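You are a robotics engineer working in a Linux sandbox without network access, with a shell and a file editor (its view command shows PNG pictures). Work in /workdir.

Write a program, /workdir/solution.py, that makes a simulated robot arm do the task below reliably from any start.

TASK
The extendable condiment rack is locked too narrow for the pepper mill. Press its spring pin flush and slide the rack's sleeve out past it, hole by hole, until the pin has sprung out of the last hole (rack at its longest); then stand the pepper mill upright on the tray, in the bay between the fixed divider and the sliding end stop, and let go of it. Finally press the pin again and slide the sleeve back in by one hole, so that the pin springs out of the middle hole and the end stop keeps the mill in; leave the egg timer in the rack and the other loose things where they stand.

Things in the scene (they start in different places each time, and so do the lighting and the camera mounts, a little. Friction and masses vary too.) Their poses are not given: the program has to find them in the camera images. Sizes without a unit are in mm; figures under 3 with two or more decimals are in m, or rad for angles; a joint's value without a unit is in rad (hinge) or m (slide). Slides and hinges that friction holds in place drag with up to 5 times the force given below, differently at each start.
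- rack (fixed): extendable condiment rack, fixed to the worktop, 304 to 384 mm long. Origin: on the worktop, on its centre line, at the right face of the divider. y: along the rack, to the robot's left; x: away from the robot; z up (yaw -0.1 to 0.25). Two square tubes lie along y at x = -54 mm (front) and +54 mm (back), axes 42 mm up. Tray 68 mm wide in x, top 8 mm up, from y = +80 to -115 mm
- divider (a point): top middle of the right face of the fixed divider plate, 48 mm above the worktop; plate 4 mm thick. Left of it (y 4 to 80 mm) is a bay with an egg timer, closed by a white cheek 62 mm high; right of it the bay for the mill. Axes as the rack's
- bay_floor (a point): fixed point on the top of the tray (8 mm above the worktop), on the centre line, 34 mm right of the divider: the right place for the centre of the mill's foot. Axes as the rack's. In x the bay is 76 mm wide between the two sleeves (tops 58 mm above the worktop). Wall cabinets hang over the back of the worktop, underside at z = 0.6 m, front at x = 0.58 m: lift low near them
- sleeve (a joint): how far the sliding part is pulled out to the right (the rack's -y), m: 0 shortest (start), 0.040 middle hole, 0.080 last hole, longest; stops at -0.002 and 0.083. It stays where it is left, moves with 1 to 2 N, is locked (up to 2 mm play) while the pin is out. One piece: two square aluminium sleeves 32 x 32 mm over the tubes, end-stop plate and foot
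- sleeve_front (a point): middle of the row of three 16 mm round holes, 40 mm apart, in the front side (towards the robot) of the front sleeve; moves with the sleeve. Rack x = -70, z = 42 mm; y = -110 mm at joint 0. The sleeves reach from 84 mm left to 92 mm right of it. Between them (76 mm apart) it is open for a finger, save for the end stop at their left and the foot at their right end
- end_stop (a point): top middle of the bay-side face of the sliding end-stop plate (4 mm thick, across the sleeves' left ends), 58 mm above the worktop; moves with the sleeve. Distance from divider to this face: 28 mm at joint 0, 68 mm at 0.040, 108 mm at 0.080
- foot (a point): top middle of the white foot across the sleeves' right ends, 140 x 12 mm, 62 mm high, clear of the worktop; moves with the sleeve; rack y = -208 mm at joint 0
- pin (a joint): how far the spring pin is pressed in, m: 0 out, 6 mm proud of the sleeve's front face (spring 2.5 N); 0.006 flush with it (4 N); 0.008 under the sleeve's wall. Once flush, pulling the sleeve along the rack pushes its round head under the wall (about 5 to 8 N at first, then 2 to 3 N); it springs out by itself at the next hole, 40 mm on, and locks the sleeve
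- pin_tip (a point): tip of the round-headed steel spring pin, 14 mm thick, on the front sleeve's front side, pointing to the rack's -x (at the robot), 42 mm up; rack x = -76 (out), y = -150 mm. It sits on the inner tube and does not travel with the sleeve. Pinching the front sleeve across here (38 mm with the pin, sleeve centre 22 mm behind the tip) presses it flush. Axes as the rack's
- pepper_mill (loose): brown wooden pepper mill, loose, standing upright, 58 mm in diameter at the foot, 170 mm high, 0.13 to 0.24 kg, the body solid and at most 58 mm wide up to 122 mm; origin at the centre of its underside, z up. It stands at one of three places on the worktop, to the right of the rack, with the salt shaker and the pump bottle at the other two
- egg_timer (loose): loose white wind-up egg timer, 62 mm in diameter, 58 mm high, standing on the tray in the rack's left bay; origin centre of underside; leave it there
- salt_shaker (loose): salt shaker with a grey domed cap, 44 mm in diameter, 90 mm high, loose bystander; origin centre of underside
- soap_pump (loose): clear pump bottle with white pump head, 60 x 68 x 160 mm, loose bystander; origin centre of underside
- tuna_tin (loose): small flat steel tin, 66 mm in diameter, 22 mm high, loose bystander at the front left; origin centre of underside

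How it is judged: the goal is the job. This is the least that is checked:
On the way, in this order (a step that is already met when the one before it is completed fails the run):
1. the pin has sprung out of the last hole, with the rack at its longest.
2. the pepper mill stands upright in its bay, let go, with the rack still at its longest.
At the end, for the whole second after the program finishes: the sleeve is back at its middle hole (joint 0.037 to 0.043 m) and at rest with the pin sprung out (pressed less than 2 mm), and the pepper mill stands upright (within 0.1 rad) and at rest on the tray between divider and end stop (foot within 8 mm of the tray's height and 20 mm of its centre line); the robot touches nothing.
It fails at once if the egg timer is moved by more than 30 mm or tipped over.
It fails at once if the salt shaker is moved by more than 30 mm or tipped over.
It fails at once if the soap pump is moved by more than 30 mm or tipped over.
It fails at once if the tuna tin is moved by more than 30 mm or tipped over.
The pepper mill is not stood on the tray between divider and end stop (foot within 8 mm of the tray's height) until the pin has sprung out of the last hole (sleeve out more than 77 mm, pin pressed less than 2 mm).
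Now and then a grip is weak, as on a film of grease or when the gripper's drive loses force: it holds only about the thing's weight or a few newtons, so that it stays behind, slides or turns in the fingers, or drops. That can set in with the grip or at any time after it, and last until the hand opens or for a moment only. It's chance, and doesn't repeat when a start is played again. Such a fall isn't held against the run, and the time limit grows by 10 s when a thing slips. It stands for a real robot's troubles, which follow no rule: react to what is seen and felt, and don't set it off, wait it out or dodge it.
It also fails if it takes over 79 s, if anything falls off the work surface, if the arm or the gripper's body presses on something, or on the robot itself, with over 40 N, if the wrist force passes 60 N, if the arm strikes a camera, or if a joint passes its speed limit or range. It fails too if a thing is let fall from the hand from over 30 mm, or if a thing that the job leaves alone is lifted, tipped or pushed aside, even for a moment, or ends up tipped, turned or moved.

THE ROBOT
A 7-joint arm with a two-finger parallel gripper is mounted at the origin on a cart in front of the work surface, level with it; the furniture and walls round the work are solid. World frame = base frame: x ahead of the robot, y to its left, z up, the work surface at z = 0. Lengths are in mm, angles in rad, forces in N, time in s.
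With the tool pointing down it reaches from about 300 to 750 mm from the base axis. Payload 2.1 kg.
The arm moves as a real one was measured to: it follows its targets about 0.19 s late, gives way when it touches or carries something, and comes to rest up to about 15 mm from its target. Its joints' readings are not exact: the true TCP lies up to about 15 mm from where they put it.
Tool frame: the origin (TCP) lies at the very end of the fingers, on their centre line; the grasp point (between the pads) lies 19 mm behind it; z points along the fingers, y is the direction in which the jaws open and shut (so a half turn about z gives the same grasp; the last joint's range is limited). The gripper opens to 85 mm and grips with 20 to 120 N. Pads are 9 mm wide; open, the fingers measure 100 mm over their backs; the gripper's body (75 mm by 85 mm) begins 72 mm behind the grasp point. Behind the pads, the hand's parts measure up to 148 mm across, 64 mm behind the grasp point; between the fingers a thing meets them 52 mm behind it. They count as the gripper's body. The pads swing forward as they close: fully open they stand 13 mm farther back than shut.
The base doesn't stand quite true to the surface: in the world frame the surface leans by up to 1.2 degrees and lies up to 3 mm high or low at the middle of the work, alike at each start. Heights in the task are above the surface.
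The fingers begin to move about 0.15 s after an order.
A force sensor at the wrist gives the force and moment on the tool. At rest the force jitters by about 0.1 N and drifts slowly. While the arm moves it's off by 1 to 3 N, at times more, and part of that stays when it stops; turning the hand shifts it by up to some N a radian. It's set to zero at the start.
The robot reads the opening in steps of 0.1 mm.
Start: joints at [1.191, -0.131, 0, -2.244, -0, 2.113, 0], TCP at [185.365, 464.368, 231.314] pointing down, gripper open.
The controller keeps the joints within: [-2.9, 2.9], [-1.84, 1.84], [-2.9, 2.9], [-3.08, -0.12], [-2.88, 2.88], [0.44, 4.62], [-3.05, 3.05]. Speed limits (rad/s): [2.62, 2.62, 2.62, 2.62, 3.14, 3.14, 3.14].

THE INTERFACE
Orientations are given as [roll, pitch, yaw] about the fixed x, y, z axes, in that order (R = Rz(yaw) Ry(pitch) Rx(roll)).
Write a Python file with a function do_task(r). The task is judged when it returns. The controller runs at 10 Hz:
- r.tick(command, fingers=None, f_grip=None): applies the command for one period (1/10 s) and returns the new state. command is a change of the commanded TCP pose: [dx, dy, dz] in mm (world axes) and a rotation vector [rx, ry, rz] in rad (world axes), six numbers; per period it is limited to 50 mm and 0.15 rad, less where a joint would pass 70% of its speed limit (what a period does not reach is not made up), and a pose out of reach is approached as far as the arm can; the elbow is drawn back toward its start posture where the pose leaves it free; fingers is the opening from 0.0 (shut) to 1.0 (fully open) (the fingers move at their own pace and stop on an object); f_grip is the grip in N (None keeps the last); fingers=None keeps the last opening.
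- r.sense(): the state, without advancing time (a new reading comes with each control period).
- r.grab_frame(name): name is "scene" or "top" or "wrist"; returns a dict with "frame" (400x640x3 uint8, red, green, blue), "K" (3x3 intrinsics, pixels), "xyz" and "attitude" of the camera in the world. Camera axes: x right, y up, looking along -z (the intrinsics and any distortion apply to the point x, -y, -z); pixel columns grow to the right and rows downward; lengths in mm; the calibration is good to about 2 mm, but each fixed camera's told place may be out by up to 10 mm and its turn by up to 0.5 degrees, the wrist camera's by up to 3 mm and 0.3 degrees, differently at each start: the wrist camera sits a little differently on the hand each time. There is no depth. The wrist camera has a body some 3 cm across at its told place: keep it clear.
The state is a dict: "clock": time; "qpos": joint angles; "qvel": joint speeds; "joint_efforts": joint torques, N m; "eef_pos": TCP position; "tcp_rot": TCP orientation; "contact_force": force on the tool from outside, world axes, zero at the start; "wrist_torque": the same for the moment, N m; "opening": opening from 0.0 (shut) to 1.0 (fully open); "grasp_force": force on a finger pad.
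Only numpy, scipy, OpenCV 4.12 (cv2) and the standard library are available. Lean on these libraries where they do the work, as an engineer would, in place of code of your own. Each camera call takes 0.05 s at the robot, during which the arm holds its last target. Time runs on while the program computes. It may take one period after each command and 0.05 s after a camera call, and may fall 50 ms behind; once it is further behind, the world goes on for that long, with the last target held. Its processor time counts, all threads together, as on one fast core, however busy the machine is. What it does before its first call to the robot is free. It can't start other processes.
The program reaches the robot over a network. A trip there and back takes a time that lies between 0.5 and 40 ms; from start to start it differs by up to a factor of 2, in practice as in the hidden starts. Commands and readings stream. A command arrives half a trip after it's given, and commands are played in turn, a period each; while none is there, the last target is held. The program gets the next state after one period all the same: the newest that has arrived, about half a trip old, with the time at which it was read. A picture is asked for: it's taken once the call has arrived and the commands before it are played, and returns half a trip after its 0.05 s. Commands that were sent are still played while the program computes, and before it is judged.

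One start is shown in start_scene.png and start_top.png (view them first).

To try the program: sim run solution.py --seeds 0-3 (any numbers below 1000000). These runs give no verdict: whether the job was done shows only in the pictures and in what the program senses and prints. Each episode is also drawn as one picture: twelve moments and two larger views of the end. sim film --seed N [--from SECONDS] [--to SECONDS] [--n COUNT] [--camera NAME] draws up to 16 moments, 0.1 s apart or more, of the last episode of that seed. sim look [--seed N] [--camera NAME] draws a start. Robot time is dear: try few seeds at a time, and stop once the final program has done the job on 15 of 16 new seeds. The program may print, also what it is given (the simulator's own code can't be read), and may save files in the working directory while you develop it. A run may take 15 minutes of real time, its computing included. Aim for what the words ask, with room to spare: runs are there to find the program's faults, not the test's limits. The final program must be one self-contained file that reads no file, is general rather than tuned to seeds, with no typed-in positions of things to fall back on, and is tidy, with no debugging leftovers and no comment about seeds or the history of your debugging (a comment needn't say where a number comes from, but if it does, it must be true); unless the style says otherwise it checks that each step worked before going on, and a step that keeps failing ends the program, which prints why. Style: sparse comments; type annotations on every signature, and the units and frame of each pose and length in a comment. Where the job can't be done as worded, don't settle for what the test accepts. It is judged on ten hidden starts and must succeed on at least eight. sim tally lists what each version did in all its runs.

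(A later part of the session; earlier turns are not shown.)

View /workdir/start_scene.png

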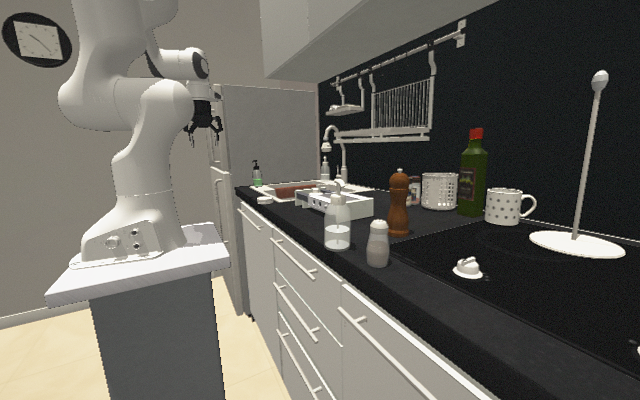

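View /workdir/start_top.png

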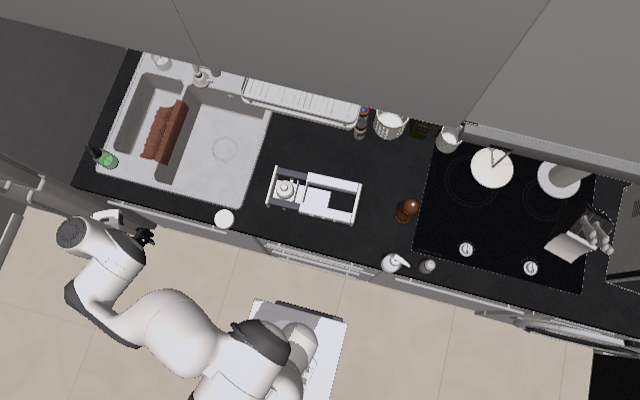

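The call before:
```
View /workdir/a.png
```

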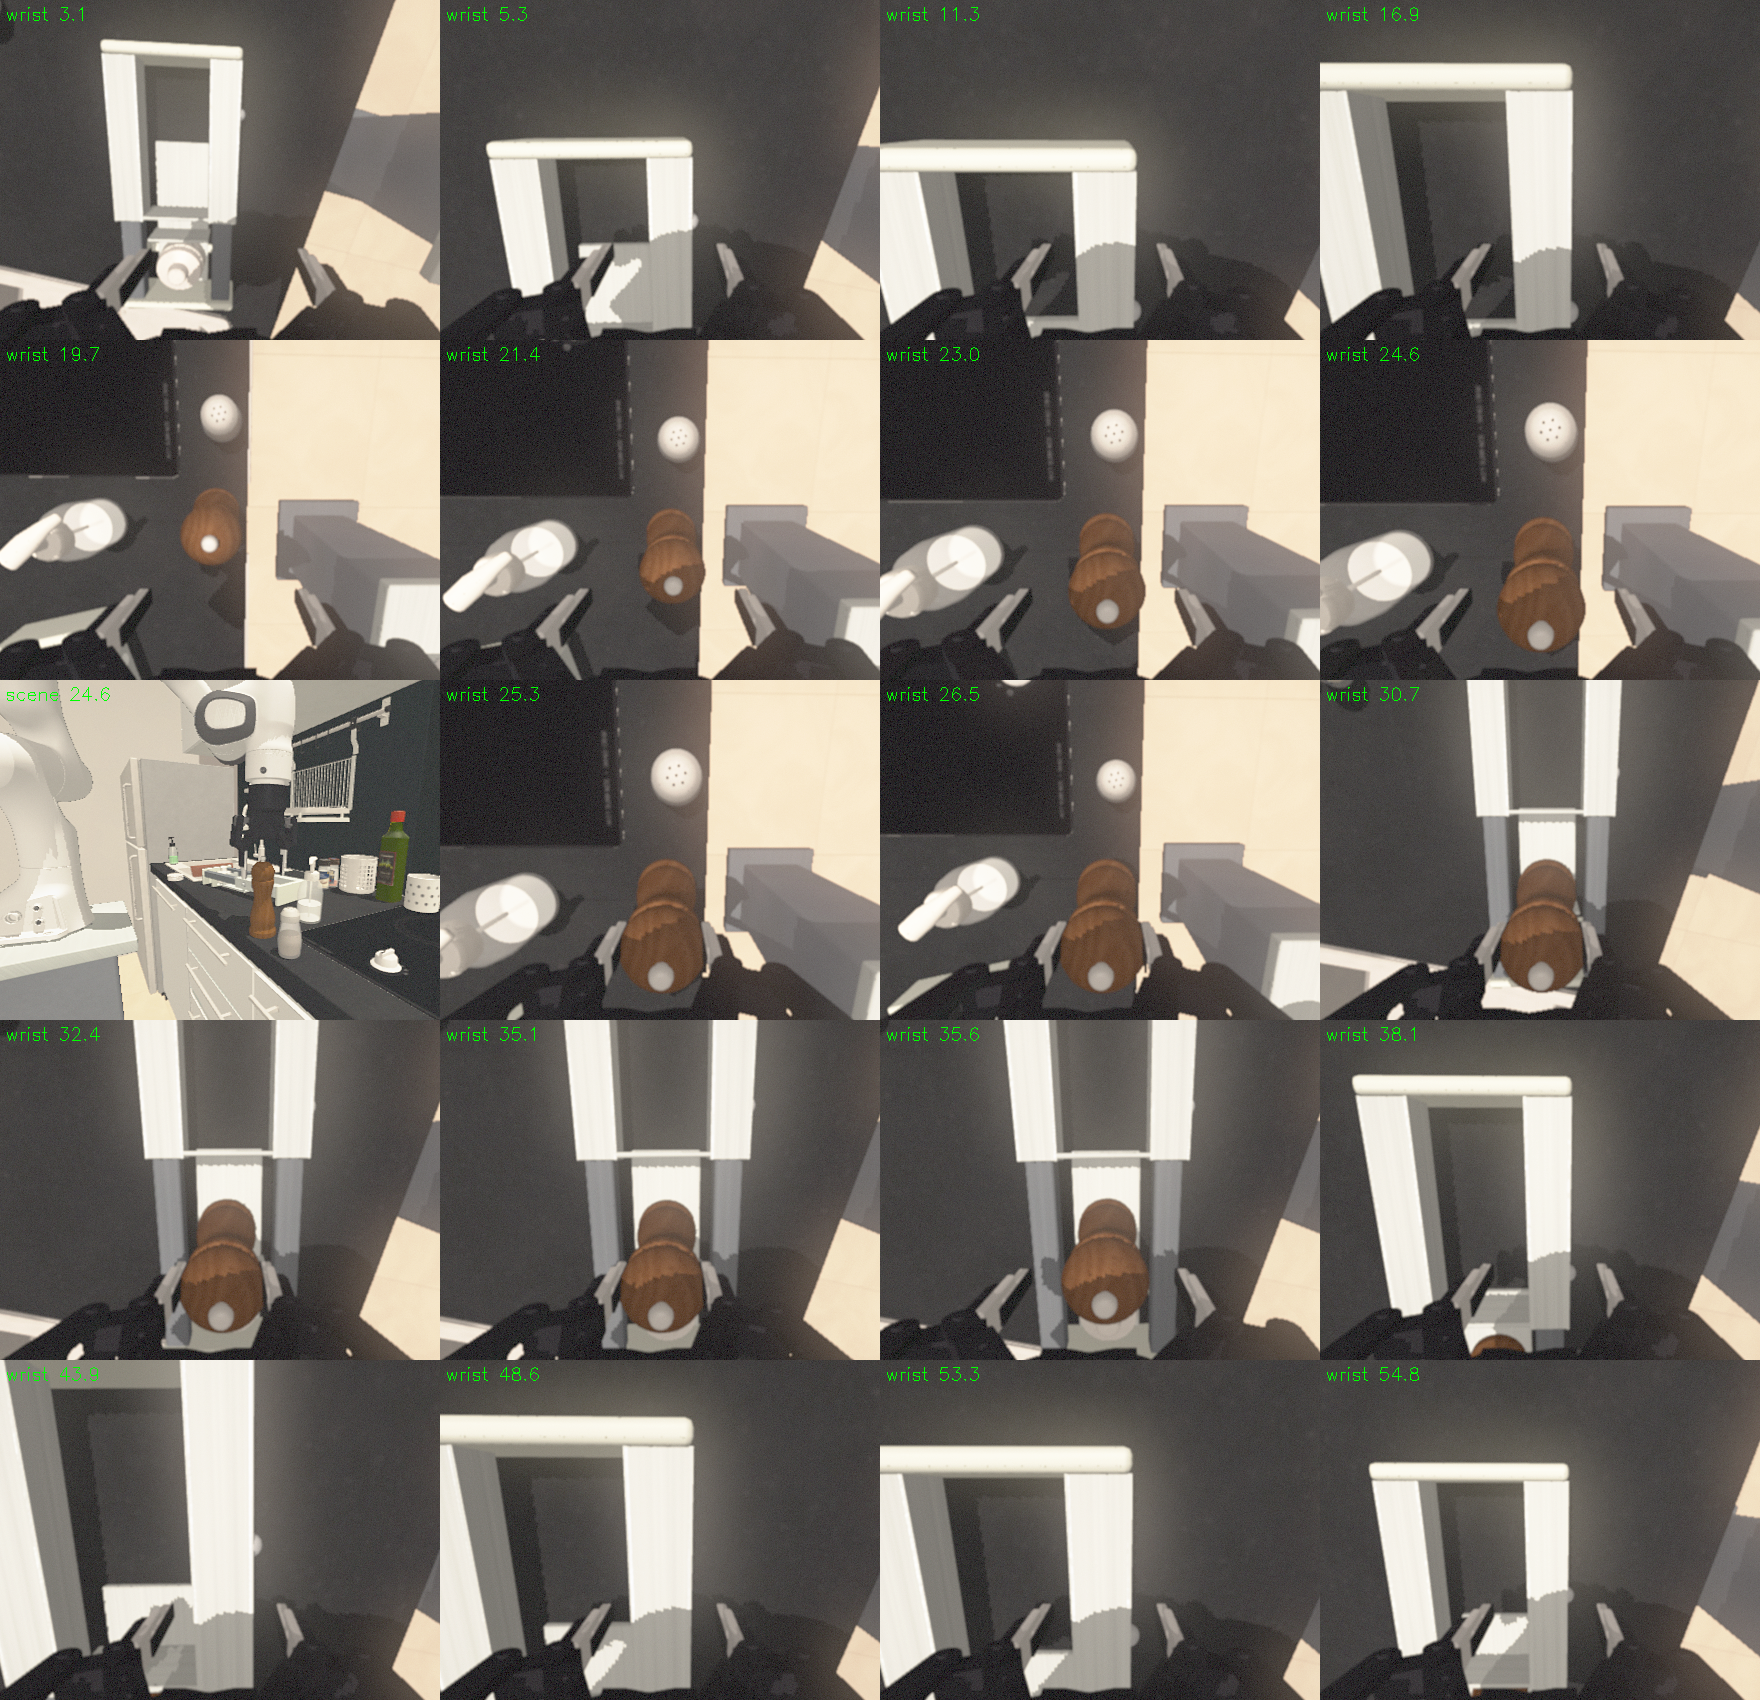

